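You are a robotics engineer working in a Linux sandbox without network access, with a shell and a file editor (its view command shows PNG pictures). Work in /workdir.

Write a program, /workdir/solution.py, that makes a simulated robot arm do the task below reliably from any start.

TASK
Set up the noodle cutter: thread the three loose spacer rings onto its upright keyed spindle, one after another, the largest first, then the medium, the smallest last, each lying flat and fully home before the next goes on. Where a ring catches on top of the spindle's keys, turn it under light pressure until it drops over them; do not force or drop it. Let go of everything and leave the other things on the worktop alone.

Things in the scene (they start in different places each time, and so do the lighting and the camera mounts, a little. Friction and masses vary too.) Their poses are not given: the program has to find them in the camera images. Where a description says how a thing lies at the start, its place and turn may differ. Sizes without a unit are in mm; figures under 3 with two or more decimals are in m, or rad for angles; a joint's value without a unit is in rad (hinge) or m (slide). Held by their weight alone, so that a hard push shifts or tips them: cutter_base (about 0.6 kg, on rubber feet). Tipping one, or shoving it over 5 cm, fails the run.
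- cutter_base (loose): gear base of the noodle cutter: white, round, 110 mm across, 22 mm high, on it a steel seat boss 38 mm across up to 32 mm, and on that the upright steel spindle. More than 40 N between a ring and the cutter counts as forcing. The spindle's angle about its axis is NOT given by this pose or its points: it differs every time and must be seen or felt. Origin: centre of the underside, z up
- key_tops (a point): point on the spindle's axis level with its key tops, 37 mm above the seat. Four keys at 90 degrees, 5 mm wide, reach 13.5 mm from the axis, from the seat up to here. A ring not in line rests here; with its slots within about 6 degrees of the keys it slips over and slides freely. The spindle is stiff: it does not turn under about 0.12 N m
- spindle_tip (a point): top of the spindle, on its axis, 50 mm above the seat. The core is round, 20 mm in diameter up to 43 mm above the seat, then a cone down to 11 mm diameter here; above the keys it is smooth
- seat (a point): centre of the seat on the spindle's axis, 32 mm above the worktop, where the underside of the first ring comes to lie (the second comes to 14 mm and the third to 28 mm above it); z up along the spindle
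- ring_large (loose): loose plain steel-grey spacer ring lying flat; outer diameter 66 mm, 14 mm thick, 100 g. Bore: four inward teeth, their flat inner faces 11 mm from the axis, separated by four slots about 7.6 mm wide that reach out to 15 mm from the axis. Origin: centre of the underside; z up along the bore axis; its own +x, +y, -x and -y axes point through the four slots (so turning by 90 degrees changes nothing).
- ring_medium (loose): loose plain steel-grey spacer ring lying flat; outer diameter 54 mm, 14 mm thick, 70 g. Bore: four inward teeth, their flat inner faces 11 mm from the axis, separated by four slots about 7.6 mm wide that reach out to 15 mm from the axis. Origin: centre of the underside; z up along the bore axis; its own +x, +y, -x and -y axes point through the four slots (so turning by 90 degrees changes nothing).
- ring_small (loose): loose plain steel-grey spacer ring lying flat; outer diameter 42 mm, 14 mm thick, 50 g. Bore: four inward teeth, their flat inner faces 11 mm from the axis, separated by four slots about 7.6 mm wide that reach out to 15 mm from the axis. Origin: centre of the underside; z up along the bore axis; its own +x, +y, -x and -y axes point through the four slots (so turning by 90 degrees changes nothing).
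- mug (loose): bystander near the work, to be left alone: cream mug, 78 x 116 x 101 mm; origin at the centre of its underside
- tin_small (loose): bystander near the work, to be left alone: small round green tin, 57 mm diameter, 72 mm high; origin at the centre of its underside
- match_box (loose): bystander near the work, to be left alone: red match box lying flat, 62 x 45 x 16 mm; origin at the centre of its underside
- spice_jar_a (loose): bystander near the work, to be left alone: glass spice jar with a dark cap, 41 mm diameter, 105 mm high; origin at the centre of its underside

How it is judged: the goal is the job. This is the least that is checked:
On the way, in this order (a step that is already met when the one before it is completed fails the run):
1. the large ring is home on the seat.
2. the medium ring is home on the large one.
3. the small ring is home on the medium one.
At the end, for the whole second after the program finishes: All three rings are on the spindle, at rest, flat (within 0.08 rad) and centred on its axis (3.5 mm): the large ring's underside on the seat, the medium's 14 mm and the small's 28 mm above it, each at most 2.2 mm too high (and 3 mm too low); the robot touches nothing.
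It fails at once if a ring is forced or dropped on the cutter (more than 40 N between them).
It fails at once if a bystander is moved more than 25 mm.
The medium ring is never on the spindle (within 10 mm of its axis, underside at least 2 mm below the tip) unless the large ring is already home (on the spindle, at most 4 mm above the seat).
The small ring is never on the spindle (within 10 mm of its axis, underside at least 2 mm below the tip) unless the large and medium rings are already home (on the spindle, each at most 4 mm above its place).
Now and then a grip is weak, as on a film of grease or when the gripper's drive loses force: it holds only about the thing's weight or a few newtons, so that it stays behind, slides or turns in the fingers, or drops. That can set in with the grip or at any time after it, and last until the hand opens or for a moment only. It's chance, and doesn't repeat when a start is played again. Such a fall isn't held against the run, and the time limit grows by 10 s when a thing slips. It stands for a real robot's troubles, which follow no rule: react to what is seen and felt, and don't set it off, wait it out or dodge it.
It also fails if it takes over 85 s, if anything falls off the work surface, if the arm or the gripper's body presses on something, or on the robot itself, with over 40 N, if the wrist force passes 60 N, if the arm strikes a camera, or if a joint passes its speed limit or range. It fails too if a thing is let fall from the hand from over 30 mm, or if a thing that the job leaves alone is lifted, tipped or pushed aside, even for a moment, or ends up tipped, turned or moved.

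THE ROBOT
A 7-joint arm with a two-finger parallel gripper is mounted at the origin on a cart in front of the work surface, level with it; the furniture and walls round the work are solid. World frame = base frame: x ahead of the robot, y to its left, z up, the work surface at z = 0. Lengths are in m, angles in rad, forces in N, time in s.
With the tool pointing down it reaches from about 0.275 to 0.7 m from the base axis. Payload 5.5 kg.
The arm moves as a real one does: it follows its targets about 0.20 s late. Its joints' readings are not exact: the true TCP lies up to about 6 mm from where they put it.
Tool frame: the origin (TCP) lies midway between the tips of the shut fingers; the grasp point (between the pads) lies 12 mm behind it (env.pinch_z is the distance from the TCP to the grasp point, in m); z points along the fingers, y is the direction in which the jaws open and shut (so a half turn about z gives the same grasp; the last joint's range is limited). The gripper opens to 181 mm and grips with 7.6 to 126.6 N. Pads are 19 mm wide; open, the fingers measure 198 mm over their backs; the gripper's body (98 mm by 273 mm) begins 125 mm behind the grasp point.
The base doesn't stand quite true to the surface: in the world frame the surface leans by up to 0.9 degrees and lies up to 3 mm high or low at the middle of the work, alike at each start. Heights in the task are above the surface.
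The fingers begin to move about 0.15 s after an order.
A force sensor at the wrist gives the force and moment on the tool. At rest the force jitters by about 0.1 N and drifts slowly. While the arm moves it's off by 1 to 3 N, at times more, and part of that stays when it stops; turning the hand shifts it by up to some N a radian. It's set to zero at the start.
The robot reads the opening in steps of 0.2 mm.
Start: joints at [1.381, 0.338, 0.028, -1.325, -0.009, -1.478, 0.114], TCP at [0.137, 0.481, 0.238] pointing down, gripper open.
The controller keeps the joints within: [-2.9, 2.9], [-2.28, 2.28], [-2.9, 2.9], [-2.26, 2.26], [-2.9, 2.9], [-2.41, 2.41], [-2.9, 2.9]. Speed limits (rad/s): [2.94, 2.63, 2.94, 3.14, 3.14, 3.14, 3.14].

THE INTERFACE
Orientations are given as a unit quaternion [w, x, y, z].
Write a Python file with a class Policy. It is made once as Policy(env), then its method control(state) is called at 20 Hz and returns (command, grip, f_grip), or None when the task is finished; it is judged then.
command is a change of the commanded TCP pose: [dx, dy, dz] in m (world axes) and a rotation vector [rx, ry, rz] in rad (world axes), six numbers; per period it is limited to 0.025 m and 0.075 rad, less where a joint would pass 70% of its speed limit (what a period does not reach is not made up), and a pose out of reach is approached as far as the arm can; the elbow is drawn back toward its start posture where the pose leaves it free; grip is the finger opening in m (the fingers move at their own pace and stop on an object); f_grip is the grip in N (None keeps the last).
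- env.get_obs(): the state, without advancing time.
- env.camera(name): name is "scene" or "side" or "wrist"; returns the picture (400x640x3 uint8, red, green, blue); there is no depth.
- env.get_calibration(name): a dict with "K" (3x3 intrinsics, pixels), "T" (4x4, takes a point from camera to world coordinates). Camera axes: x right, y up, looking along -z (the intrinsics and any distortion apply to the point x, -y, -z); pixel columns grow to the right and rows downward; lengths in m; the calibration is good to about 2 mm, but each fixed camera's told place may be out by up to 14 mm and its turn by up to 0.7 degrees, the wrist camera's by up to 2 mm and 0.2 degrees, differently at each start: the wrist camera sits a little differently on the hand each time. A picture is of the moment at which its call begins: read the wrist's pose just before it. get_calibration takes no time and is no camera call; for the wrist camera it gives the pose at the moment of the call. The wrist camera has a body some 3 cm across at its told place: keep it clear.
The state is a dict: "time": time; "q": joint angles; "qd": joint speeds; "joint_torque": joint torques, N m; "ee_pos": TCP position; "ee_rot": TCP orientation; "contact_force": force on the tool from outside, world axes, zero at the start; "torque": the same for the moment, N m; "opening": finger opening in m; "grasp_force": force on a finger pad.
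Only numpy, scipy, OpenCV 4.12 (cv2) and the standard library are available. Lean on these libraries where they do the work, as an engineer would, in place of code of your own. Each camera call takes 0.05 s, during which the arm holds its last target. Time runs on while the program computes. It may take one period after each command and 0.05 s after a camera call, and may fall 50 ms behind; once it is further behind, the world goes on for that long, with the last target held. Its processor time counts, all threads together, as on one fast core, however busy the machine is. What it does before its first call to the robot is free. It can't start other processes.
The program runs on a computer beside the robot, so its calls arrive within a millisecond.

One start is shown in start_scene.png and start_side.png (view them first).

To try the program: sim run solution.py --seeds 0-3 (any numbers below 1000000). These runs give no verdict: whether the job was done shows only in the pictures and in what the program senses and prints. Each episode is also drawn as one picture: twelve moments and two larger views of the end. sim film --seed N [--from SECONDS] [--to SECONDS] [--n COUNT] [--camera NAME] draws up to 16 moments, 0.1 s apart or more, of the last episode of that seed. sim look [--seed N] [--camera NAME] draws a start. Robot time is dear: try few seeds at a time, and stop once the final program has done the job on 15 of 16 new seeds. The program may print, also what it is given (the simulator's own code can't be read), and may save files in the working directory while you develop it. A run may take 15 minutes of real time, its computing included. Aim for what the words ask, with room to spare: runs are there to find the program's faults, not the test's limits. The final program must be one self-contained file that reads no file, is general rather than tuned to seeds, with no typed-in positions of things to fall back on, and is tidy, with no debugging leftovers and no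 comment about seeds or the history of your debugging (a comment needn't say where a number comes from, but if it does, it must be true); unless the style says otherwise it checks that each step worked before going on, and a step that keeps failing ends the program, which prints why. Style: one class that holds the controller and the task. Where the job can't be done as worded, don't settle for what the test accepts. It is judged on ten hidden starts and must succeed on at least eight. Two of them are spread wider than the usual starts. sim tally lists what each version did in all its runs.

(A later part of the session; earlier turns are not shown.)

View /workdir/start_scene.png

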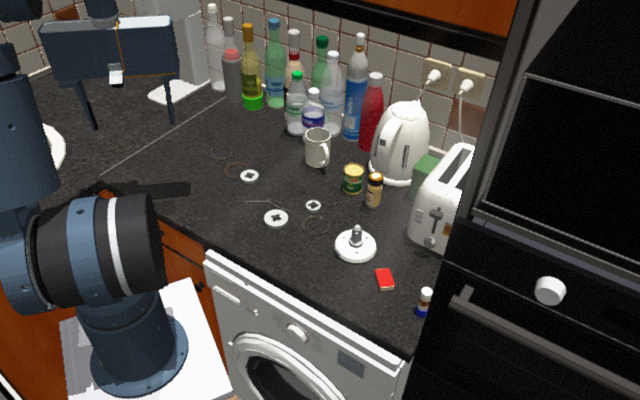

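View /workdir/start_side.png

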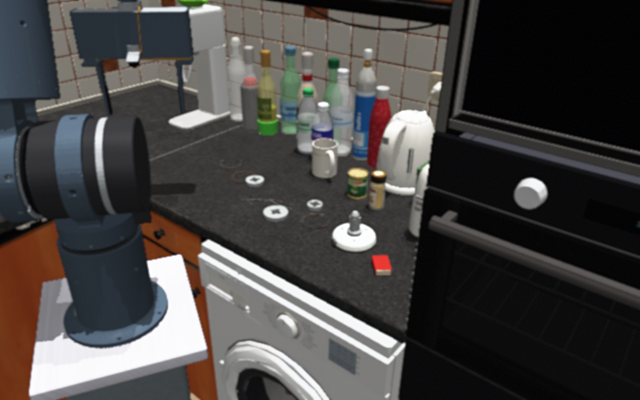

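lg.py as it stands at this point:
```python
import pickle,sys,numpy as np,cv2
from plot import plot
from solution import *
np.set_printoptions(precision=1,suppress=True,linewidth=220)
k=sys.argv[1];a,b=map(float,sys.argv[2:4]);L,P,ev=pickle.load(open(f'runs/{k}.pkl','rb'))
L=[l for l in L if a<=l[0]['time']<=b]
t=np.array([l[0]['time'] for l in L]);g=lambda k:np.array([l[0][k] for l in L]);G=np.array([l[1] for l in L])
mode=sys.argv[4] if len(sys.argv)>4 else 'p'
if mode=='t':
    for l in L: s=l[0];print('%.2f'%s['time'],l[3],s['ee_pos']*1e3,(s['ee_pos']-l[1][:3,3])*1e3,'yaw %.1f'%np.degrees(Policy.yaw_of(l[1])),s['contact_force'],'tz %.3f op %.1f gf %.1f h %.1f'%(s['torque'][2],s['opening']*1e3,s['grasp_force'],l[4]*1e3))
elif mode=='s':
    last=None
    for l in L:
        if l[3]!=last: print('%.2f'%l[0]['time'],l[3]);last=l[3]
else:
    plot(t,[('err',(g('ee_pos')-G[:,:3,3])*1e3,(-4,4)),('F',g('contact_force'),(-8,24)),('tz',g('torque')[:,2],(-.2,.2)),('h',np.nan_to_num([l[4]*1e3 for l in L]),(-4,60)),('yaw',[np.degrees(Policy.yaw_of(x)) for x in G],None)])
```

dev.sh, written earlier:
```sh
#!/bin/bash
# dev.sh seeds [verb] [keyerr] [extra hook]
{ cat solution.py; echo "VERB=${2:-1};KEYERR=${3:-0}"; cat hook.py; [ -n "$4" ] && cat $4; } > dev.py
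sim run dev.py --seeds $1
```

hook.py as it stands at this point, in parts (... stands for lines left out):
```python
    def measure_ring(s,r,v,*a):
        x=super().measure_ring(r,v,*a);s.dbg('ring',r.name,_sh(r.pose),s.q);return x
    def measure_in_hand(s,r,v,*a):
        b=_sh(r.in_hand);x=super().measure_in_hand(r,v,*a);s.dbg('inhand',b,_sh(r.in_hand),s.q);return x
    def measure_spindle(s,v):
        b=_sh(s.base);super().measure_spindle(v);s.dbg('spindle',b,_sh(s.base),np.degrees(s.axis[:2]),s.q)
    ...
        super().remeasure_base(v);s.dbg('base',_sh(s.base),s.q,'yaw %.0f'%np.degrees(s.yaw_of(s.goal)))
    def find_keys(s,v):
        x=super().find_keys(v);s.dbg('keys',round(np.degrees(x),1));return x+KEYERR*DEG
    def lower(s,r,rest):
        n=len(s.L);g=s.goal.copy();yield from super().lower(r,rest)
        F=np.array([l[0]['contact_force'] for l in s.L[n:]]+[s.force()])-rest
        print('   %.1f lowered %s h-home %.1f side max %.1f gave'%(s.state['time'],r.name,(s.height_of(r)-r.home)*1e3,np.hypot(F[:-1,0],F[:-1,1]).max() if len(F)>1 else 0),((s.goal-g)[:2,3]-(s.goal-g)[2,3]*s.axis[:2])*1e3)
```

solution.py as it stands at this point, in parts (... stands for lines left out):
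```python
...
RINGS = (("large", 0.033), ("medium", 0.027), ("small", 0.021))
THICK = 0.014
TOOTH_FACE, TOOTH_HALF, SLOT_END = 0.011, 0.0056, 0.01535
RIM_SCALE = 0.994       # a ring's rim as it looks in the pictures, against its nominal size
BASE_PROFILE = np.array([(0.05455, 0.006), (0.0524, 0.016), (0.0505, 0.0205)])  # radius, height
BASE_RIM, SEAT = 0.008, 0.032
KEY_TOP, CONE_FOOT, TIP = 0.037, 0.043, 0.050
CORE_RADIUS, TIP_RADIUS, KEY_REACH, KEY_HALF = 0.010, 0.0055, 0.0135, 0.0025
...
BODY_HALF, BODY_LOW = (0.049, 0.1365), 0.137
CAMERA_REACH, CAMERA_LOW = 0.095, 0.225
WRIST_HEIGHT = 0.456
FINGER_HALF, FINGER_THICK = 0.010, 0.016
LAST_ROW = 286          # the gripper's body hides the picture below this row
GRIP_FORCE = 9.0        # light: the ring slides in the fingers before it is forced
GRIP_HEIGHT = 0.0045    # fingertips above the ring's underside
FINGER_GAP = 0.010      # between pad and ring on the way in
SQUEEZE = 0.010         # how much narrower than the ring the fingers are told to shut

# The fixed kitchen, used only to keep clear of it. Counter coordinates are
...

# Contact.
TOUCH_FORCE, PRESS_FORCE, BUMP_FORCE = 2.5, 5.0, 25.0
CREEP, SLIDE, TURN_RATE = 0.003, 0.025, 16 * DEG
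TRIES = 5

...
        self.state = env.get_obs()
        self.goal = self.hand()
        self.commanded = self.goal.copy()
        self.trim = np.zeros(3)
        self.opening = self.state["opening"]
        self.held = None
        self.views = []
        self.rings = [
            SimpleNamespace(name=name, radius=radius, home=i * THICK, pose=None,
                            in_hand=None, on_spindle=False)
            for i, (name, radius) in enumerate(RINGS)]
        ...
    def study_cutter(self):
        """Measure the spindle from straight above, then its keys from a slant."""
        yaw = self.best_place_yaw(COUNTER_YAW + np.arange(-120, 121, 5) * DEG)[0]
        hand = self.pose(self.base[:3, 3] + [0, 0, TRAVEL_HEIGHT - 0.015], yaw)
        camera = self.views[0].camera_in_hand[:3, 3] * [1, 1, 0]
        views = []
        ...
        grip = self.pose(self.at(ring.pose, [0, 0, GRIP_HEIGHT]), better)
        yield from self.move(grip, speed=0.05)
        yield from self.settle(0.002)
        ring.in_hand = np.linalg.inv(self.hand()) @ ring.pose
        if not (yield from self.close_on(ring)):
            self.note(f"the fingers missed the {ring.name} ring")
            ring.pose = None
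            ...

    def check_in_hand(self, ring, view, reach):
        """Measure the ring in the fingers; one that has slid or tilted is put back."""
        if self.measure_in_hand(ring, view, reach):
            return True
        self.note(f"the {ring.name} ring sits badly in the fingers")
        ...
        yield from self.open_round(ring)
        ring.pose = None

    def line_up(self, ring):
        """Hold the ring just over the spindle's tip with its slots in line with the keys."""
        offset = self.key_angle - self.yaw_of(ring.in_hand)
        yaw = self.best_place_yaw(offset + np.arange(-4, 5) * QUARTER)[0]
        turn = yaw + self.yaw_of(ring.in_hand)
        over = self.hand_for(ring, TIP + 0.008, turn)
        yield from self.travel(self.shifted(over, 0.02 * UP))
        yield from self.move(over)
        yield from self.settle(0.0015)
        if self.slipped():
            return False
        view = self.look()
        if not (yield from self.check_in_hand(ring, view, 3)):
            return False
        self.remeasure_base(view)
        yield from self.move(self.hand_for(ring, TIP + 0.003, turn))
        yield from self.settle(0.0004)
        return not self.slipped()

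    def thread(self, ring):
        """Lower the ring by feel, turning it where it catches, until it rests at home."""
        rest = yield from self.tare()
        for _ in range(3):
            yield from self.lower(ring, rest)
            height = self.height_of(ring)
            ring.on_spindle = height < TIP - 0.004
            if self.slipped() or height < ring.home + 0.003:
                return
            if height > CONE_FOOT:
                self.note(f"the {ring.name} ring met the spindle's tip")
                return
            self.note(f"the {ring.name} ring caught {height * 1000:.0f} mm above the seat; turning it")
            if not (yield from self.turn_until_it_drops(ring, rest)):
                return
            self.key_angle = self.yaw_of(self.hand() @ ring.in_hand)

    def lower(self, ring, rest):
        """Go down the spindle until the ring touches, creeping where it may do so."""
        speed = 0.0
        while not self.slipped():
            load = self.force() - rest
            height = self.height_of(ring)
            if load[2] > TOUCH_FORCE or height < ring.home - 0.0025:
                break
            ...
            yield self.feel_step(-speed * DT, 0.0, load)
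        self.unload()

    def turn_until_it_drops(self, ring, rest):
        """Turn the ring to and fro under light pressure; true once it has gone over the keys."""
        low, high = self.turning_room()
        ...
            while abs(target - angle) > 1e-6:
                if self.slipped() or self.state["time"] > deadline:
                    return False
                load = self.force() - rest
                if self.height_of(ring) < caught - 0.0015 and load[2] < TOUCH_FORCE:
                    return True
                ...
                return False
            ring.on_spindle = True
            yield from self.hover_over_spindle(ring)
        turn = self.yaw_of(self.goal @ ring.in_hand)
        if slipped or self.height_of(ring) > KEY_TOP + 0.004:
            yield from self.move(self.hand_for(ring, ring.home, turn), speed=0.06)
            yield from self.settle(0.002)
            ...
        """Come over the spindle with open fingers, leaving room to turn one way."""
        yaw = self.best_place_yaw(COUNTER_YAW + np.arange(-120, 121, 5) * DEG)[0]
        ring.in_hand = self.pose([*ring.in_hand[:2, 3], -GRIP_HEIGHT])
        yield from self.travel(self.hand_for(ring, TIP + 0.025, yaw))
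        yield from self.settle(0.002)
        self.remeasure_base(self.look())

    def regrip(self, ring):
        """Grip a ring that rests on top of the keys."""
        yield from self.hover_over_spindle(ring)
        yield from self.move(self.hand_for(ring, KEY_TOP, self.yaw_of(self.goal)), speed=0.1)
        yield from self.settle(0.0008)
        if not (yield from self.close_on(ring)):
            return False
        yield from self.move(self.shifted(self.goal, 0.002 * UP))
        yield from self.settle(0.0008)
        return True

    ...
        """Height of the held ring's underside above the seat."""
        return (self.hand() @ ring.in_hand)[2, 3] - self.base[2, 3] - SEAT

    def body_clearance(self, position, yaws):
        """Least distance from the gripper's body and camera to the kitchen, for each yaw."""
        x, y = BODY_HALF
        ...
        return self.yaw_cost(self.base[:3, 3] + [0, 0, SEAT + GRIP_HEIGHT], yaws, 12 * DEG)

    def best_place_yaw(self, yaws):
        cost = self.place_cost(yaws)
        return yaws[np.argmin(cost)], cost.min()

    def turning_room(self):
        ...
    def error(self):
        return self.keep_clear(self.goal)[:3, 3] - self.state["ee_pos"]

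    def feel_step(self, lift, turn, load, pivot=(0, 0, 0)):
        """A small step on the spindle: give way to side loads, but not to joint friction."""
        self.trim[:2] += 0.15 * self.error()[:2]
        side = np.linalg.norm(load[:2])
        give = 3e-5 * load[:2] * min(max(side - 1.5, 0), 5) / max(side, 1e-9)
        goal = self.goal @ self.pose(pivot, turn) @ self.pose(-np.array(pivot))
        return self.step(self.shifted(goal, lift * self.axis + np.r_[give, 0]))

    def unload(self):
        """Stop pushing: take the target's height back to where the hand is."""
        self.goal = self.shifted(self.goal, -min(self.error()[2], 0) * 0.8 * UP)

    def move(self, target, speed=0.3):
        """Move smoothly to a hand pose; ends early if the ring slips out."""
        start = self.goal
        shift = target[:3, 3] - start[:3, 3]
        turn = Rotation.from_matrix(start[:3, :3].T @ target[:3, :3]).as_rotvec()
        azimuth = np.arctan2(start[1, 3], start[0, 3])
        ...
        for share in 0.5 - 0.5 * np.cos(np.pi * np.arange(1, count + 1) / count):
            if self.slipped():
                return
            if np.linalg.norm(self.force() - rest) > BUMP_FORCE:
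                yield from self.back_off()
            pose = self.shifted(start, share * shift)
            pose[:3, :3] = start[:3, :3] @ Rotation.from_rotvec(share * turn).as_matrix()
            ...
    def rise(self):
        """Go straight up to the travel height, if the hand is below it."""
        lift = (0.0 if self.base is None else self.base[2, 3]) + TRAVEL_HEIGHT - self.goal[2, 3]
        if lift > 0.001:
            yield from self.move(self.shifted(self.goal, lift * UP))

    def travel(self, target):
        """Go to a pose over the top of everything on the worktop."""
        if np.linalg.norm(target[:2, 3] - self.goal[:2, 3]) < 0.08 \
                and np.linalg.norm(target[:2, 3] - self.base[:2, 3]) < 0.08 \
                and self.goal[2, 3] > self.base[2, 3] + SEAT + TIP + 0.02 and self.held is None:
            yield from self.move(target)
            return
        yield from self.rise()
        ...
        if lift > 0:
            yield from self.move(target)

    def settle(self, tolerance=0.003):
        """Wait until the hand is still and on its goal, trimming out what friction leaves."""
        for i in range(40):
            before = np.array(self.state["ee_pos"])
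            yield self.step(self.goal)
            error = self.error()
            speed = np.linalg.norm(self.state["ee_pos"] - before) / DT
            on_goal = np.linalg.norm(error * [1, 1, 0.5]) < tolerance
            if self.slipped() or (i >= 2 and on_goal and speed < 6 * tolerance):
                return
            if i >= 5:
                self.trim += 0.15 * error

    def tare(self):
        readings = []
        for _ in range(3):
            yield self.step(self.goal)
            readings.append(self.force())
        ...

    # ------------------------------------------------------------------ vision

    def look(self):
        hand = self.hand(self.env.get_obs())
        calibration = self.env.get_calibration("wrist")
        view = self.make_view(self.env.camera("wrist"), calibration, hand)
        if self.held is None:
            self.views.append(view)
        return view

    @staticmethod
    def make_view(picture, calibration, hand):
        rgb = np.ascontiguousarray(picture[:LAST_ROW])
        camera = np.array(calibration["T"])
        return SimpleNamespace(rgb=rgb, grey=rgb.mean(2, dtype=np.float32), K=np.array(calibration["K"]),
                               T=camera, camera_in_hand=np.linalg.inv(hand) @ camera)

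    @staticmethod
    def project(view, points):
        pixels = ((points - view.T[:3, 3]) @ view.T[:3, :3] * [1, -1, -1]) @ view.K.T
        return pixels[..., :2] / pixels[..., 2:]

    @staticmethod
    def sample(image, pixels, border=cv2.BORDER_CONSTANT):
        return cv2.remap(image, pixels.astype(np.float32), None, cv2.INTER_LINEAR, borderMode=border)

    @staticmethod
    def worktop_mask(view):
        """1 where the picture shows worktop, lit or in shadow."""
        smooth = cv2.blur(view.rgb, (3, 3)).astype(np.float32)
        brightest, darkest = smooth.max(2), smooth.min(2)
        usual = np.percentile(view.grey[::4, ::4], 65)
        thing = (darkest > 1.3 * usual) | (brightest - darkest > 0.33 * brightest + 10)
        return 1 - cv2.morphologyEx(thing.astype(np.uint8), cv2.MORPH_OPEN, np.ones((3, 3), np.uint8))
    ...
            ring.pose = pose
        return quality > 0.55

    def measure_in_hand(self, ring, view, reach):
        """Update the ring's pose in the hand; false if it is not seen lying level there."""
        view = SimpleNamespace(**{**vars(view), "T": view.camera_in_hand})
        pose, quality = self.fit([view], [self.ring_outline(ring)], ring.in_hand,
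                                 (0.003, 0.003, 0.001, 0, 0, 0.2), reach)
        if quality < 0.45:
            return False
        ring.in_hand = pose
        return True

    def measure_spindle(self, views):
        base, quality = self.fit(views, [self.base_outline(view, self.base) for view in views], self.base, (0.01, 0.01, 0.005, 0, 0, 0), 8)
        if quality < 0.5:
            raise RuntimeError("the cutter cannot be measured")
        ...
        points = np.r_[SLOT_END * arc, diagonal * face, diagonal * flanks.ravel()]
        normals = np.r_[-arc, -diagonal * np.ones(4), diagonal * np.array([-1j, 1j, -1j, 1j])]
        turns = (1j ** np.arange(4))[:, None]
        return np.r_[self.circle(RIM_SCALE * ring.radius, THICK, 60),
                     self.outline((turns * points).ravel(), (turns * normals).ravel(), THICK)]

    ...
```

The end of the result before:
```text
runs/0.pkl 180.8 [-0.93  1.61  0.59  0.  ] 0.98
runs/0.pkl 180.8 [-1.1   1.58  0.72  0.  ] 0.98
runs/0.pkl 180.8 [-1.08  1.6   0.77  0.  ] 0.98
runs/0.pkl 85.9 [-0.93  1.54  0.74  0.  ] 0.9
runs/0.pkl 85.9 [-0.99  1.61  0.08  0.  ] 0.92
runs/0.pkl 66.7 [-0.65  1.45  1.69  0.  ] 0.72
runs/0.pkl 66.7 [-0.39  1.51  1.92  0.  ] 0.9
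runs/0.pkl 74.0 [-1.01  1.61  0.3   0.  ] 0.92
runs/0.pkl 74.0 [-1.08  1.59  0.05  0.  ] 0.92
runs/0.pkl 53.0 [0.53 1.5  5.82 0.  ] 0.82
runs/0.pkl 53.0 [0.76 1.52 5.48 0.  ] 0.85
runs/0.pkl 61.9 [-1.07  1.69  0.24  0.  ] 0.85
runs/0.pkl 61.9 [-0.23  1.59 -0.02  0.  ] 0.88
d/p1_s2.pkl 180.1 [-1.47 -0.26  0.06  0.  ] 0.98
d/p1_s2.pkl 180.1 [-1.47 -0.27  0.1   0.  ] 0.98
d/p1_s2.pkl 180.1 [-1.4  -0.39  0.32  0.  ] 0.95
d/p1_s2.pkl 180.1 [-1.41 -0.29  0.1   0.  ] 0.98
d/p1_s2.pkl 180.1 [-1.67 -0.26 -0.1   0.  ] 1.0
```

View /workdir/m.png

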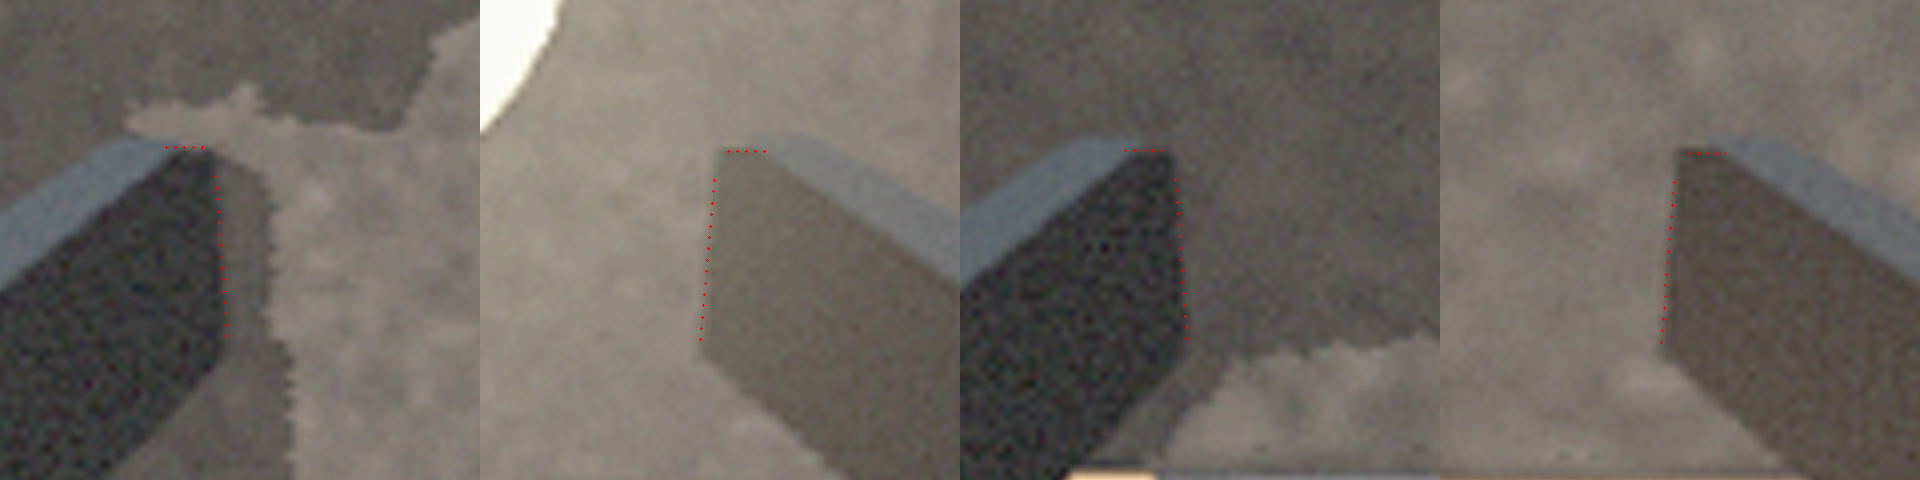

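```bash
cd /workdir; cat > ed.py <<'E'
s=open('solution.py').read()
def rep(a,b):
    global s
    assert s.count(a)==1,(s.count(a),a)
    s=s.replace(a,b)
def fn(name,new):
    "replace a whole method"
    global s
    import re
    a=s.index(f'    def {name}(')
    m=re.search(r'\n(    def |    @|    # ---)',s[a+5:]);b=a+5+m.start()+1
    s=s[:a]+new.strip('\n')+('\n\n' if new else '')+s[b:]
def save(): open('solution.py','w').write(s)
E
python3 - <<'E'
import ed
from ed import rep,fn
rep("RIM_SCALE = 0.994       # a ring's rim as it looks in the pictures, against its nominal size","RIM_INSET = 0.0005      # a ring's top face looks this much smaller than its radius")
rep("RIM_SCALE * ring.radius","ring.radius - RIM_INSET")
rep("[(0.05455, 0.006), (0.0524, 0.016), (0.0505, 0.0205)]","[(0.0543, 0.004), (0.0521, 0.014), (0.0502, 0.019)]")
rep("BASE_RIM, SEAT = 0.008","BASE_RIM, SEAT = 0.006")
rep("FINGER_HALF, FINGER_THICK = 0.010, 0.016","PAD_HALF, FINGER_HALF, FINGER_THICK = 0.0088, 0.010, 0.016")
rep("SQUEEZE = 0.010 ","SQUEEZE = 0.008 ")
rep("CREEP, SLIDE, TURN_RATE = 0.003, 0.025, 16 * DEG","CREEP, APPROACH, SLIDE, TURN_RATE = 0.003, 0.012, 0.025, 16 * DEG")
rep("""        self.trim = np.zeros(3)
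""","""        self.trim = np.zeros(3)
        self.correction = np.zeros(3)
        self.speed = 0.0
        self.rest = np.zeros(3)
        self.camera_error = None
""")
rep("""        ring.in_hand = np.linalg.inv(self.hand()) @ ring.pose
""","""        ring.in_hand = self.between_pads(np.linalg.inv(self.hand()) @ ring.pose)
""")
fn('line_up','''
    def line_up(self, ring):
        """Bring the ring down toward the spindle's tip with its slots in line with the keys.

        From here to the seat the hand keeps sinking, because a joint that reverses
        sticks for a moment and pulls the hand aside by more than the ring's play.
        """
        offset = self.key_angle - self.yaw_of(ring.in_hand)
        yaw = self.best_place_yaw(offset + np.arange(-4, 5) * QUARTER)
        turn = yaw + self.yaw_of(ring.in_hand)
        yield from self.travel(self.hand_for(ring, TRAVEL_HEIGHT - SEAT - GRIP_HEIGHT, turn))
        yield from self.sink_to(ring, TIP + 0.018)
        if self.slipped():
            return False
        view = self.look()
        if not (yield from self.check_in_hand(ring, view, 3)):
            return False
        self.remeasure_base(view)
        ordered = (self.goal @ ring.in_hand)[2, 3] - self.base[2, 3] - SEAT
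        target = self.hand_for(ring, ordered, turn)
        self.correction = target[:3, 3] - self.goal[:3, 3]
        self.goal = self.shifted(target, -self.correction)
        yield from self.sink_to(ring, TIP + 0.002)
        return not self.slipped()

    def sink_to(self, ring, height):
        """Sink through free air, noting what the force sensor reads there."""
        readings = [self.force()]
        while not self.slipped() and self.height_of(ring) > height:
            self.speed = min(np.clip(3 * (self.ordered_height(ring) - TIP - 0.018), APPROACH, 0.05),
                             self.speed + 0.01)
            yield self.feel_step(-self.speed * DT, 0.0, np.zeros(3))
            readings.append(self.force())
        self.rest = np.mean(readings[-8:], axis=0)
''')
rep("""        ordered = (self.goal @ ring.in_hand)[2, 3] - self.base[2, 3] - SEAT
        target = self.hand_for(ring, ordered, turn)
""","""        target = self.hand_for(ring, self.ordered_height(ring), turn)
""")
rep("""        rest = yield from self.tare()
        for _ in range(3):
            yield from self.lower(ring, rest)""","""        for _ in range(3):
            yield from self.lower(ring)""")
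rep("turn_until_it_drops(ring, rest))","turn_until_it_drops(ring))")
rep("turn_until_it_drops(self, ring, rest)","turn_until_it_drops(self, ring)")
rep("""                load = self.force() - rest
                if self.height_of""","""                load = self.force() - self.rest
                if self.height_of""")
fn('lower','''
    def lower(self, ring):
        """Go down the spindle until the ring touches, creeping where it may do so."""
        while not self.slipped():
            load = self.force() - self.rest
            height = self.height_of(ring)
            if load[2] > TOUCH_FORCE + 0.3 * np.linalg.norm(load[:2]) or height < ring.home - 0.003:
                break
            level = KEY_TOP if height > KEY_TOP - 0.0015 else ring.home
            fastest = APPROACH if level == KEY_TOP else SLIDE
            wanted = np.clip(4 * (self.ordered_height(ring) - level - 0.001), CREEP, fastest)
            self.speed = min(wanted, self.speed + 0.004)
            yield self.feel_step(-self.speed * DT, 0.0, load)
        self.speed = 0.0
        self.goal = self.shifted(self.goal, -0.8 * min(self.error()[2], 0) * UP)
''')
fn('unload','');fn('tare','')
fn('feel_step','''
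    def feel_step(self, lift, turn, load, pivot=(0, 0, 0)):
        """A small step along the spindle: give way to side loads, but not to joint friction."""
        if np.linalg.norm(self.correction) < 1e-4:
            self.trim[:2] += 0.05 * np.clip(self.error()[:2], -0.0007, 0.0007)
        side = np.linalg.norm(load[:2])
        give = 2e-5 * load[:2] * np.clip(side - 1.5, 0, 4) / max(side, 1e-9)
        nudge = self.correction / max(1.0, np.linalg.norm(self.correction) / 0.0002)
        self.correction = self.correction - nudge
        goal = self.goal @ self.pose(pivot, turn) @ self.pose(-np.array(pivot))
        return self.step(self.shifted(goal, lift * self.axis + np.r_[give, 0] + nudge))
''')
rep("""        start = self.goal
        shift""","""        start = self.shifted(self.goal, self.trim)
        self.trim, self.correction, self.speed = np.zeros(3), np.zeros(3), 0.0
        shift""")
rep("""            if np.linalg.norm(self.force() - rest) > BUMP_FORCE:
                yield from self.back_off()""","""            if (rest - self.force()) @ shift > BUMP_FORCE * distance:
                yield from self.back_off(-shift / distance)""")
fn('back_off','''
    def back_off(self, direction):
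        retreat = self.shifted(self.goal, 0.01 * direction - self.error())
        for _ in range(10):
            yield self.step(retreat)
        raise RuntimeError("the hand ran into something")
''')
fn('settle','''
    def settle(self, tolerance=0.003):
        """Wait until the hand is still and on its goal."""
        for i in range(1, 41):
            before = np.array(self.state["ee_pos"])
            yield self.step(self.goal)
            miss = np.linalg.norm(self.error())
            still = np.linalg.norm(self.state["ee_pos"] - before) / DT < 5 * tolerance
            if self.slipped() or (i >= 3 and still and miss < tolerance * (1 + i / 20)):
                return
            if i % 15 == 0 and still and miss > 0.004:
                # The arm was held to its speed limit on the way and has not made up for it.
                self.commanded = self.hand()
''')
fn('travel','''
    def travel(self, target):
        """Go to a pose over the top of everything on the worktop."""
        yield from self.rise()
        yield from self.move(target)
''')
rep("hand = self.pose(self.base[:3, 3] + [0, 0, TRAVEL_HEIGHT - 0.015], yaw)","hand = self.pose(self.base[:3, 3] + TRAVEL_HEIGHT * UP, yaw)")
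rep("""        if lift > 0.001:""","""        if lift > 0.005:""")
ed.s=ed.s.replace("* DEG)[0]\n","* DEG)\n")
rep("""        cost = self.place_cost(yaws)
        return yaws[np.argmin(cost)], cost.min()""","""        return yaws[np.argmin(self.place_cost(yaws))]""")
rep('''    def body_clearance(''','''    def ordered_height(self, ring):
        """The same for the hand's goal, which the arm follows late."""
        return (self.goal @ ring.in_hand)[2, 3] - self.base[2, 3] - SEAT

    def between_pads(self, pose):
        """A ring's pose in the hand once the pads have centred it and squared it to themselves."""
        pitch = Rotation.from_euler("y", np.arctan2(pose[0, 2], pose[2, 2])).as_matrix()
        squared = self.pose(pose[:3, 3] * [1, 0, 1], self.yaw_of(pose))
        squared[:3, :3] = pitch @ squared[:3, :3]
        return squared

    def body_clearance(''')
fn('look','''
    def look(self):
        """A wrist picture with the pose of its camera."""
        state = self.env.get_obs()
        calibration = self.env.get_calibration("wrist")
        view = self.make_view(self.env.camera("wrist"), calibration, self.hand(state))
        if self.camera_error is None and state["opening"] > 0.17:
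            self.camera_error = self.find_fingertips(view, state["opening"])
        if self.camera_error is not None:
            view.camera_in_hand = self.shifted(view.camera_in_hand, -self.camera_error)
            view.T = self.hand(state) @ view.camera_in_hand
        if self.held is None:
            self.views.append(view)
        return view

    def find_fingertips(self, view, opening):
        """Where the point between the fingertips seems to be in the hand frame, if they are seen."""
        along, across = np.linspace(-0.007, 0.007, 15), np.linspace(0.0008, 0.0028, 5)
        pads = np.vstack([
            np.r_[self.outline(along + 0.5j * side * opening, np.full(15, 1j * side), 0.0),
                  self.outline(PAD_HALF + 1j * side * (opening / 2 + across), np.full(5, -1.0), 0.0)]
            for side in (-1, 1)])
        pose, quality = self.fit([self.from_hand(view)], [pads], np.eye(4), (0.002, 0.002, 0.002, 0, 0, 0), 5)
        return pose[:3, 3] if quality > 0.8 and np.linalg.norm(pose[:3, 3]) < 0.005 else None

    @staticmethod
    def from_hand(view):
        """The same view with the hand frame in place of the world."""
        return SimpleNamespace(**{**vars(view), "T": view.camera_in_hand})
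''')
fn('measure_in_hand','''
    def measure_in_hand(self, ring, view, reach):
        """Update the ring's pose in the hand; false if it has slid or tilted too far."""
        views, outlines = [self.from_hand(view)], [self.ring_outline(ring)]
        pose, quality = self.fit(views, outlines, ring.in_hand, (0.003, 0.003, 0.001, 0, 0, 0.2), reach)
        tilted = self.fit(views, outlines, pose, (0.003, 0.003, 0.002, 0.1, 0.1, 0.2), 3)[0]
        self.tilt = np.degrees(np.arccos(min(1, tilted[:3, 2] @ pose[:3, 2])))
        if quality < 0.45 or tilted[:3, 2] @ pose[:3, 2] < np.cos(5 * DEG) or pose[2, 3] < -0.0105:
            return False
        ring.in_hand = pose
        return True
''')
rep("""        yield from self.travel(self.hand_for(ring, TIP + 0.025, yaw))""","""        yield from self.travel(self.hand_for(ring, TRAVEL_HEIGHT - SEAT - GRIP_HEIGHT, yaw))""")
fn('regrip','''
    def regrip(self, ring):
        """Grip a ring that rests on top of the keys and take its weight."""
        yield from self.hover_over_spindle(ring)
        yield from self.move(self.hand_for(ring, KEY_TOP, self.yaw_of(self.goal)), speed=0.06)
        yield from self.settle(0.001)
        self.rest = self.force() - 0.7 * UP
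        return (yield from self.close_on(ring))
''')
rep("""        turn = self.yaw_of(self.goal @ ring.in_hand)
        if slipped or self.height_of(ring) > KEY_TOP + 0.004:""","""        turn = self.yaw_of(self.goal)
        ring.in_hand = self.pose([ring.in_hand[0, 3], 0, -GRIP_HEIGHT])
        if slipped or self.height_of(ring) > KEY_TOP + 0.004:""")
ed.save()
h=open('hook.py').read()
h=h.replace("def lower(s,r,rest):","def lower(s,r):").replace("super().lower(r,rest)","super().lower(r)").replace("-rest\n","-s.rest\n").replace("_sh(r.in_hand),s.q);return x","_sh(r.in_hand),s.q,'tilt %.1f'%s.tilt,x);return x")
h+='''    def find_fingertips(s,v,o):
        x=super().find_fingertips(v,o);s.dbg('cam',None if x is None else x*1e3,s.q);return x
'''
open('hook.py','w').write(h)
E
./dev.sh 1-2; python3 lg.py 1 9 36
```

View /workdir/m.png

```text
seed 1: ran (50.63 s, 0.12 s of it while the program computed)
  peaks (forces smoothed over 0.04 s; joint_speed as a share of its limit): {'wrist_N': 11.99, 'joint_speed': 0.46}
  printed:
       1.8 cam None 0.8
       3.5 cam [-0.23  1.57  0.6 ] 0.95
       4.4 spindle [508.83  37.15  -1.06   0.  ] [509.13  36.95  -2.44   0.  ] [-0.33  0.81] 0.83
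       4.4 keys 10.0
       5.5 ring large [431.55 135.01  -4.01  43.01] 0.96
       6.5 ring large [431.67 134.95  -4.61  42.46] 0.86
       8.2 inhand [  0.05  -0.    -5.17 -23.54] [  0.03   0.15  -5.78 -23.56] 0.96 tilt 0.8 True
       10.2 inhand [  0.03   0.15  -5.78 -23.56] [  0.1    0.18  -5.74 -23.56] 0.81 tilt 0.5 True
       10.2 base [509.05  36.76  -2.44   0.  ] 1.0 yaw 34
       16.9 lowered large h-home -1.3 side max 1.0 gave [ 0.   -0.01]
     19.1 s  the large ring is home
       20.8 ring medium [397.92 402.04  -7.38  15.82] 0.99
       21.7 ring medium [397.86 402.06  -7.85  15.7 ] 0.8
       23.5 inhand [  0.18  -0.    -5.12 -17.3 ] [ -0.05   0.09  -6.12 -17.29] 0.97 tilt 0.8 True
       26.1 inhand [ -0.05   0.09  -6.12 -17.29] [  0.19   0.17  -5.59 -17.03] 0.88 tilt 1.6 True
       26.1 base [509.16  36.8   -2.44   0.  ] 1.0 yaw 27
       32.6 lowered medium h-home -1.8 side max 1.1 gave [ 0.   -0.01]
     34.7 s  the medium ring is home
       35.9 ring small [616.1  115.98  -5.17 -31.51] 0.99
       37.1 ring small [616.64 116.09  -4.35 -31.11] 0.99
       38.9 inhand [  0.09  -0.    -5.08 -25.11] [ -0.13   0.08  -5.25 -25.27] 0.98 tilt 1.8 True
       41.0 inhand [ -0.13   0.08  -5.25 -25.27] [  0.07   0.15  -4.7  -25.32] 0.88 tilt 1.4 True
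       41.0 base [509.07  36.85  -2.44   0.  ] 1.0 yaw 35
       46.9 lowered small h-home -1.9 side max 0.9 gave [ 0.   -0.01]
     49.0 s  the small ring is home
    All three rings are home.
    log 1
seed 2: ran (56.67 s, 0.07 s of it while the program computed)
  peaks (forces smoothed over 0.04 s; joint_speed as a share of its limit): {'wrist_N': 16.6, 'joint_speed': 0.32}
  printed:
       1.8 cam [-0.72 -0.3   0.12] 1.0
       4.3 spindle [563.34 -49.8   -0.13   0.  ] [562.62 -48.6   -1.98   0.  ] [-0.18  0.29] 0.87
       4.3 keys 75.0
       5.4 ring large [577.08 138.48  -5.28 -12.26] 0.99
       6.3 ring large [577.05 138.63  -5.32 -12.38] 0.96
       8.0 inhand [ 0.61 -0.   -5.06  2.65] [ 0.61  0.12 -3.93  2.64] 0.98 tilt 0.8 True
       10.1 inhand [ 0.61  0.12 -3.93  2.64] [ 0.52  0.15 -4.16  2.93] 0.83 tilt 0.7 True
       10.1 base [562.25 -48.26  -1.98   0.  ] 1.0 yaw -18
       17.2 lowered large h-home -2.1 side max 1.3 gave [ 0. -0.]
     19.4 s  the large ring is home
       20.6 ring medium [471.98 185.36  -6.18  22.66] 0.96
       21.5 ring medium [471.98 185.48  -5.97  22.67] 0.88
     23.0 s  the medium ring slipped out of the fingers
       26.0 ring medium [470.07 185.18  -6.02  39.38] 0.92
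       27.0 ring medium [469.89 185.13  -6.62  39.12] 0.88
       28.8 inhand [ 0.13 -0.   -5.16  3.12] [ 0.26  0.24 -4.82  2.93] 0.89 tilt 1.7 True
       31.0 inhand [ 0.26  0.24 -4.82  2.93] [ 0.19  0.21 -4.47  3.21] 0.86 tilt 0.9 True
       31.0 base [562.38 -48.4   -1.98   0.  ] 1.0 yaw -18
       37.3 lowered medium h-home -1.5 side max 0.9 gave [ 0. -0.]
     39.5 s  the medium ring is home
       41.5 ring small [475.62 437.35  -9.64   5.68] 0.96
       42.5 ring small [475.28 437.59  -8.89   5.66] 0.97
       44.3 inhand [-0.68 -0.   -5.59  2.69] [ 0.17  0.17 -4.93  2.25] 0.97 tilt 0.6 True
       47.2 inhand [ 0.17  0.17 -4.93  2.25] [ 0.11  0.23 -4.74  2.51] 0.88 tilt 0.5 True
       47.2 base [562.27 -48.32  -1.98   0.  ] 1.0 yaw -17
       53.0 lowered small h-home -1.4 side max 0.7 gave [ 0. -0.]
     55.1 s  the small ring is home
    All three rings are home.
    log 2
seed 1 drawn, picture: /workdir/pics/film_7_1.png
seed 2 drawn, picture: /workdir/pics/film_7_2.png
2 run
```

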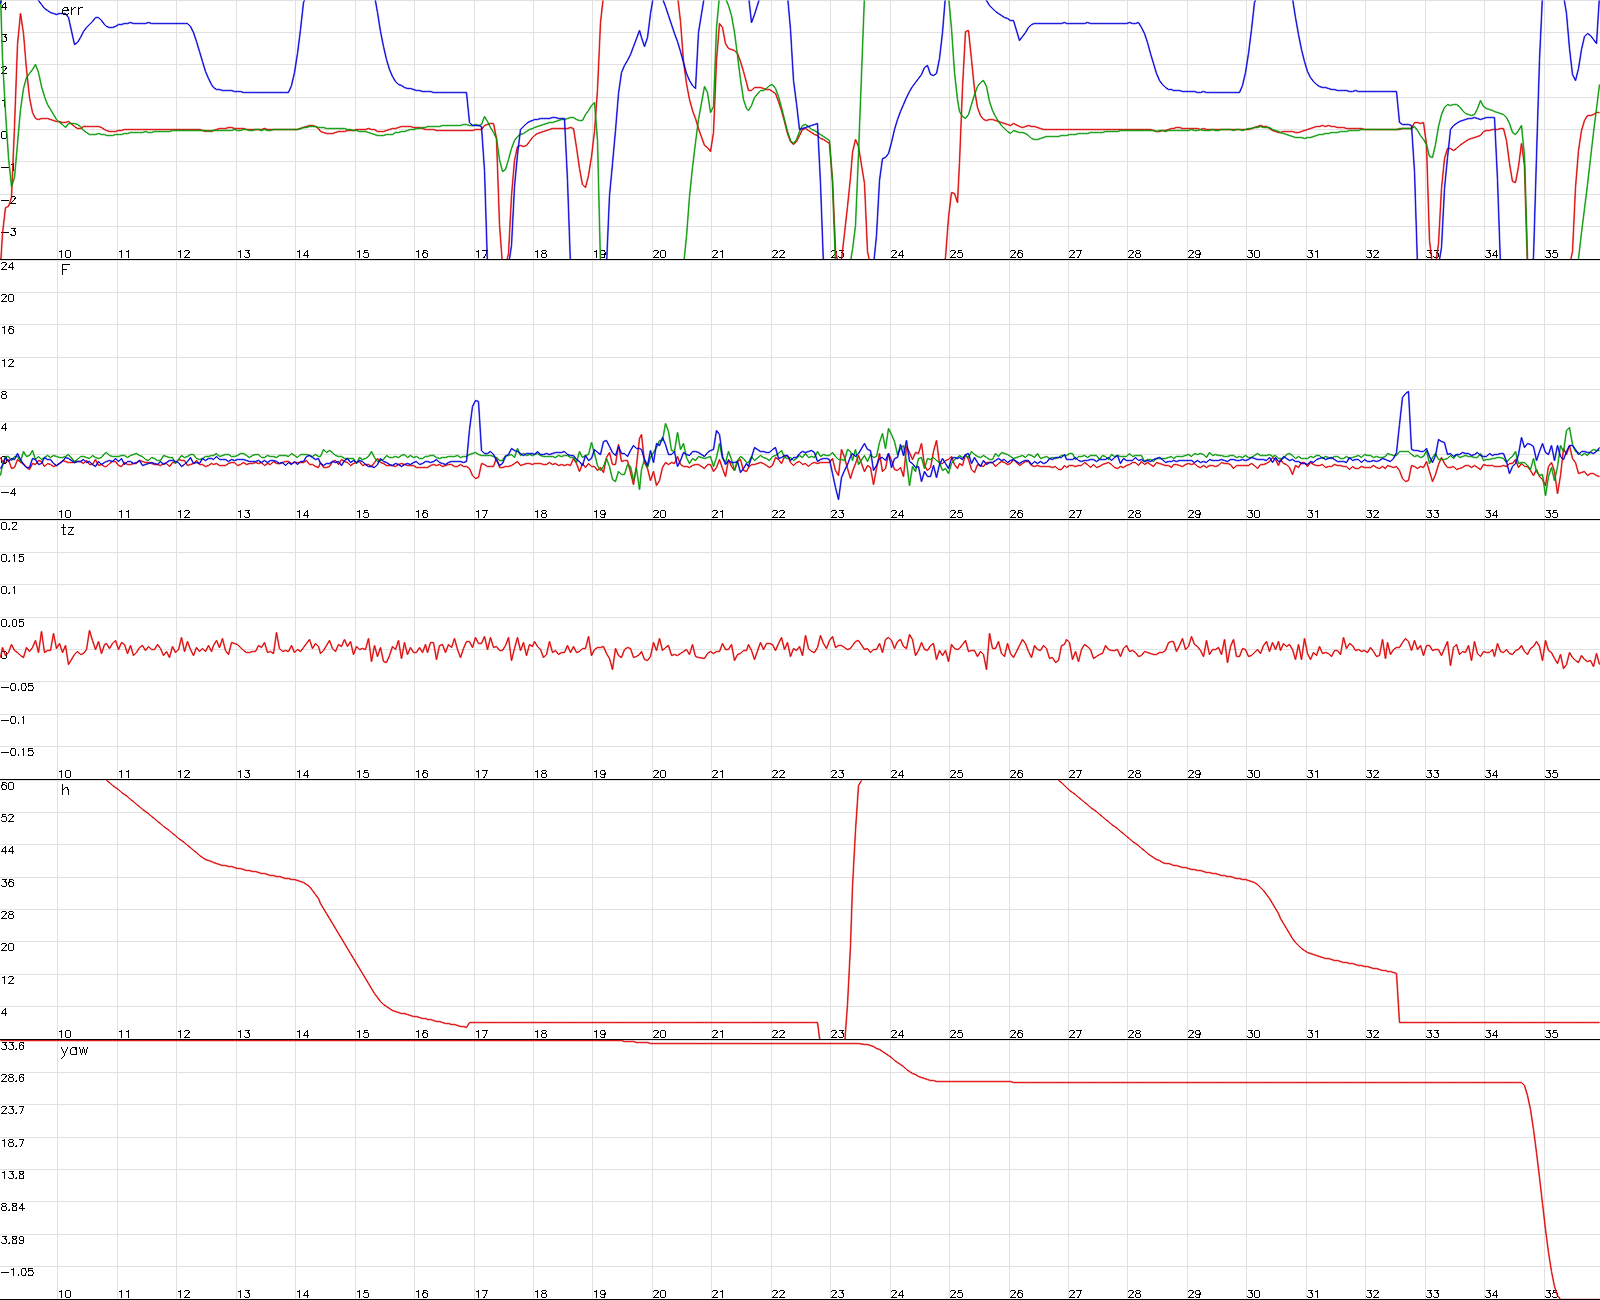

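View /workdir/pics/film_7_2.png

```bash
cd /workdir; python3 lg.py 2 21.9 23.6 t
```

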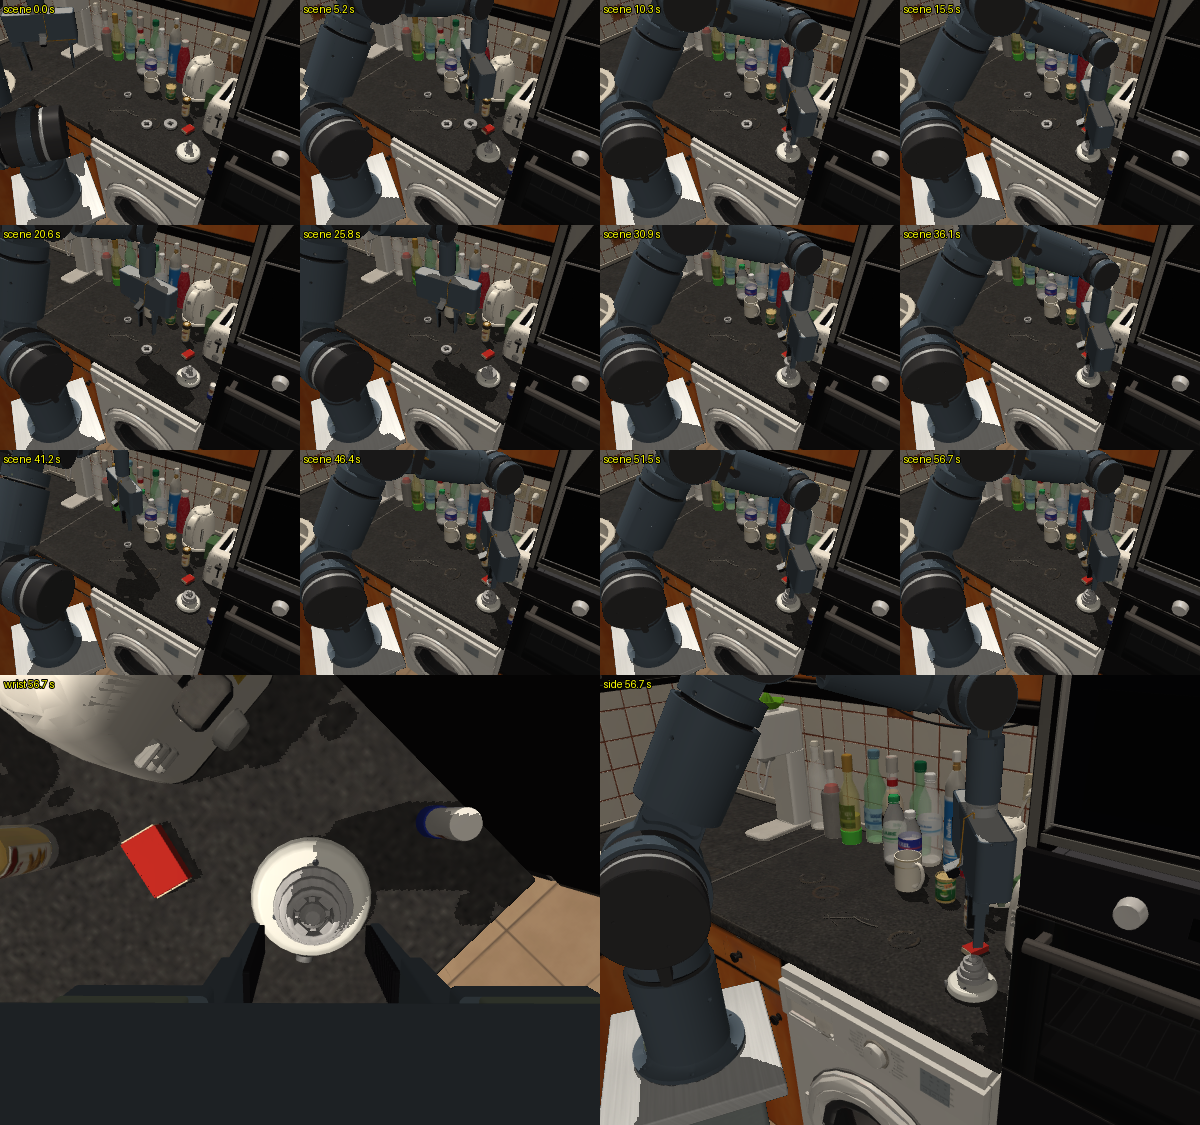

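```text
21.92 mount/pick/move [473.5 186.4  14.2] [ 1.6  0.9 15. ] yaw 21.0 [ 0.3 -1.1  1.4] tz -0.019 op 74.0 gf 0.0 h nan
21.97 mount/pick/move [473.  186.1  10.7] [ 1.   0.6 12.2] yaw 21.0 [-0.9 -1.7  0.8] tz -0.011 op 74.0 gf 0.0 h nan
22.02 mount/pick/settle [472.4 185.8   7.1] [0.4 0.3 8.6] yaw 21.0 [ 0.4 -1.7  0.4] tz 0.003 op 74.0 gf 0.0 h nan
22.07 mount/pick/settle [471.8 185.5   4. ] [-0.2  0.1  5.4] yaw 21.0 [ 0.3 -1.2  0.5] tz -0.019 op 74.0 gf 0.0 h nan
22.12 mount/pick/settle [471.4 185.4   1.6] [-0.6 -0.1  3. ] yaw 21.0 [-0.6 -0.8  0.3] tz -0.011 op 74.0 gf 0.0 h nan
22.17 mount/pick/settle [471.3 185.3   0. ] [-0.7 -0.1  1.5] yaw 21.0 [-1.  -0.7  0.2] tz 0.001 op 74.0 gf 0.0 h nan
22.22 mount/pick/settle [471.4 185.4  -0.7] [-0.6 -0.1  0.8] yaw 21.0 [-0.2 -0.3  0. ] tz 0.002 op 74.0 gf 0.0 h nan
22.27 mount/pick/close_on [471.5 185.5  -1. ] [-0.5 -0.   0. ] yaw 21.0 [-0.5 -0.4  0.1] tz -0.003 op 74.0 gf 0.0 h nan
22.32 mount/pick/close_on [471.5 185.5  -1. ] [-0.5 -0.  -0. ] yaw 21.0 [-0.4 -0.3  0.2] tz 0.001 op 74.0 gf 0.0 h nan
22.37 mount/pick/close_on [471.4 185.4  -1. ] [-0.6 -0.1 -0. ] yaw 21.0 [-0.1 -0.5  0.2] tz -0.004 op 74.0 gf 0.0 h nan
22.42 mount/pick/close_on [471.1 185.2  -1. ] [-0.8 -0.2  0. ] yaw 21.0 [-0.3 -0.6  0.4] tz -0.007 op 74.0 gf 0.0 h nan
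22.47 mount/pick/close_on [470.9 185.1  -1. ] [-1.1 -0.4 -0. ] yaw 21.0 [-0.4 -0.8  0. ] tz -0.019 op 69.3 gf 0.0 h nan
22.52 mount/pick/close_on [470.6 185.   -1.1] [-1.4 -0.5 -0.1] yaw 21.0 [-0.4 -0.7 -0.1] tz -0.007 op 60.5 gf 0.0 h nan
22.57 mount/pick/close_on [470.3 184.8  -1.2] [-1.7 -0.7 -0.3] yaw 21.0 [0.9 0.1 4.2] tz -0.003 op 54.4 gf 9.0 h nan
22.62 mount/pick/rise/move [470.1 184.7  -1.4] [-1.9 -0.8 -2.2] yaw 21.0 [ 1.7  0.8 11.2] tz -0.018 op 54.4 gf 9.0 h -36.4
22.67 mount/pick/rise/move [469.9 184.5  -1.4] [-2.1 -1.  -7.7] yaw 21.0 [ 2.2  1.6 14.1] tz -0.010 op 54.4 gf 9.0 h -36.4
22.72 mount/pick/rise/move [469.7 184.4  -1.4] [ -2.3  -1.1 -16.4] yaw 21.0 [ 1.8  1.1 12.5] tz -0.016 op 54.4 gf 9.0 h -36.4
22.77 mount/pick/rise/move [469.7 184.5  -1.3] [ -2.3  -1.  -27.7] yaw 21.0 [-1.1 -0.9  0.3] tz -0.026 op 54.8 gf 3.9 h -36.3
22.82 mount/pick/rise/move [469.1 184.3  -0.6] [ -2.9  -1.2 -40.6] yaw 21.0 [ 0.7 -0.3 -0.9] tz -0.010 op 54.8 gf 3.0 h -35.6
22.87 mount/pick/rise/move [467.5 183.5   2. ] [ -4.5  -2.  -52.9] yaw 21.0 [-1.4 -0.9 -2.2] tz -0.024 op 53.4 gf 2.1 h -33.1
22.92 mount/pick/rise/move [466.9 183.2   7.7] [ -5.   -2.3 -62.5] yaw 21.0 [-0.7 -1.5 -2.6] tz -0.004 op 52.3 gf 1.9 h -27.3
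22.97 mount/let_go_and_check/open_round [467.3 183.3  16.4] [ -4.7  -2.2 -53.7] yaw 21.0 [-2.  -1.1 -3.4] tz -0.017 op 48.3 gf 0.0 h nan
23.02 mount/let_go_and_check/open_round [467.8 183.6  27.7] [ -4.2  -1.9 -42.5] yaw 21.0 [-1.7 -1.   0.1] tz 0.013 op 46.7 gf 0.0 h nan
23.07 mount/let_go_and_check/open_round [469.2 184.2  40.2] [ -2.8  -1.3 -30. ] yaw 21.0 [-1.6  0.4 -0.6] tz -0.023 op 46.2 gf 0.0 h nan
23.12 mount/let_go_and_check/open_round [471.3 185.3  51.1] [ -0.7  -0.2 -19. ] yaw 21.0 [-0.8 -1.4  2.5] tz -0.034 op 46.0 gf 0.0 h nan
23.17 mount/let_go_and_check/open_round [472.6 186.   58.9] [  0.6   0.5 -11.2] yaw 21.0 [ 0.2 -0.5  2.4] tz -0.026 op 50.8 gf 0.0 h nan
23.22 mount/let_go_and_check/open_round [472.7 186.   63.6] [ 0.7  0.5 -6.6] yaw 21.0 [ 0.6 -0.3  1.6] tz -0.001 op 59.5 gf 0.0 h nan
23.27 mount/let_go_and_check/rise/move [472.1 185.8  65.9] [ 0.1  0.3 -6.4] yaw 21.0 [-0.1 -0.8  0.8] tz -0.012 op 68.4 gf 0.0 h nan
23.32 mount/let_go_and_check/rise/move [471.5 185.4  66.8] [ -0.5  -0.1 -11.6] yaw 21.0 [-0.7 -0.5  0.5] tz -0.002 op 72.1 gf 0.0 h nan
23.37 mount/let_go_and_check/rise/move [470.9 185.2  67.3] [ -1.1  -0.3 -20.1] yaw 21.0 [-0.4  0.   0.4] tz -0.008 op 73.3 gf 0.0 h nan
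23.42 mount/let_go_and_check/rise/move [470.4 184.9  68.2] [ -1.6  -0.6 -29.9] yaw 21.0 [-0.2 -0.2 -0.6] tz -0.020 op 73.8 gf 0.0 h nan
23.47 mount/let_go_and_check/rise/move [469.7 184.5  70.6] [ -2.2  -0.9 -38.2] yaw 21.0 [-0.5 -0.6 -1.2] tz -0.006 op 73.8 gf 0.0 h nan
23.52 mount/let_go_and_check/rise/move [469.4 184.4  75.2] [ -2.6  -1.1 -42.7] yaw 21.0 [-1.3 -0.5 -1.3] tz -0.016 op 74.0 gf 0.0 h nan
23.57 mount/let_go_and_check/rise/move [469.7 184.5  82.2] [ -2.3  -1.  -41.7] yaw 21.0 [ 0.4 -0.9 -0.7] tz -0.012 op 74.0 gf 0.0 h nan
```

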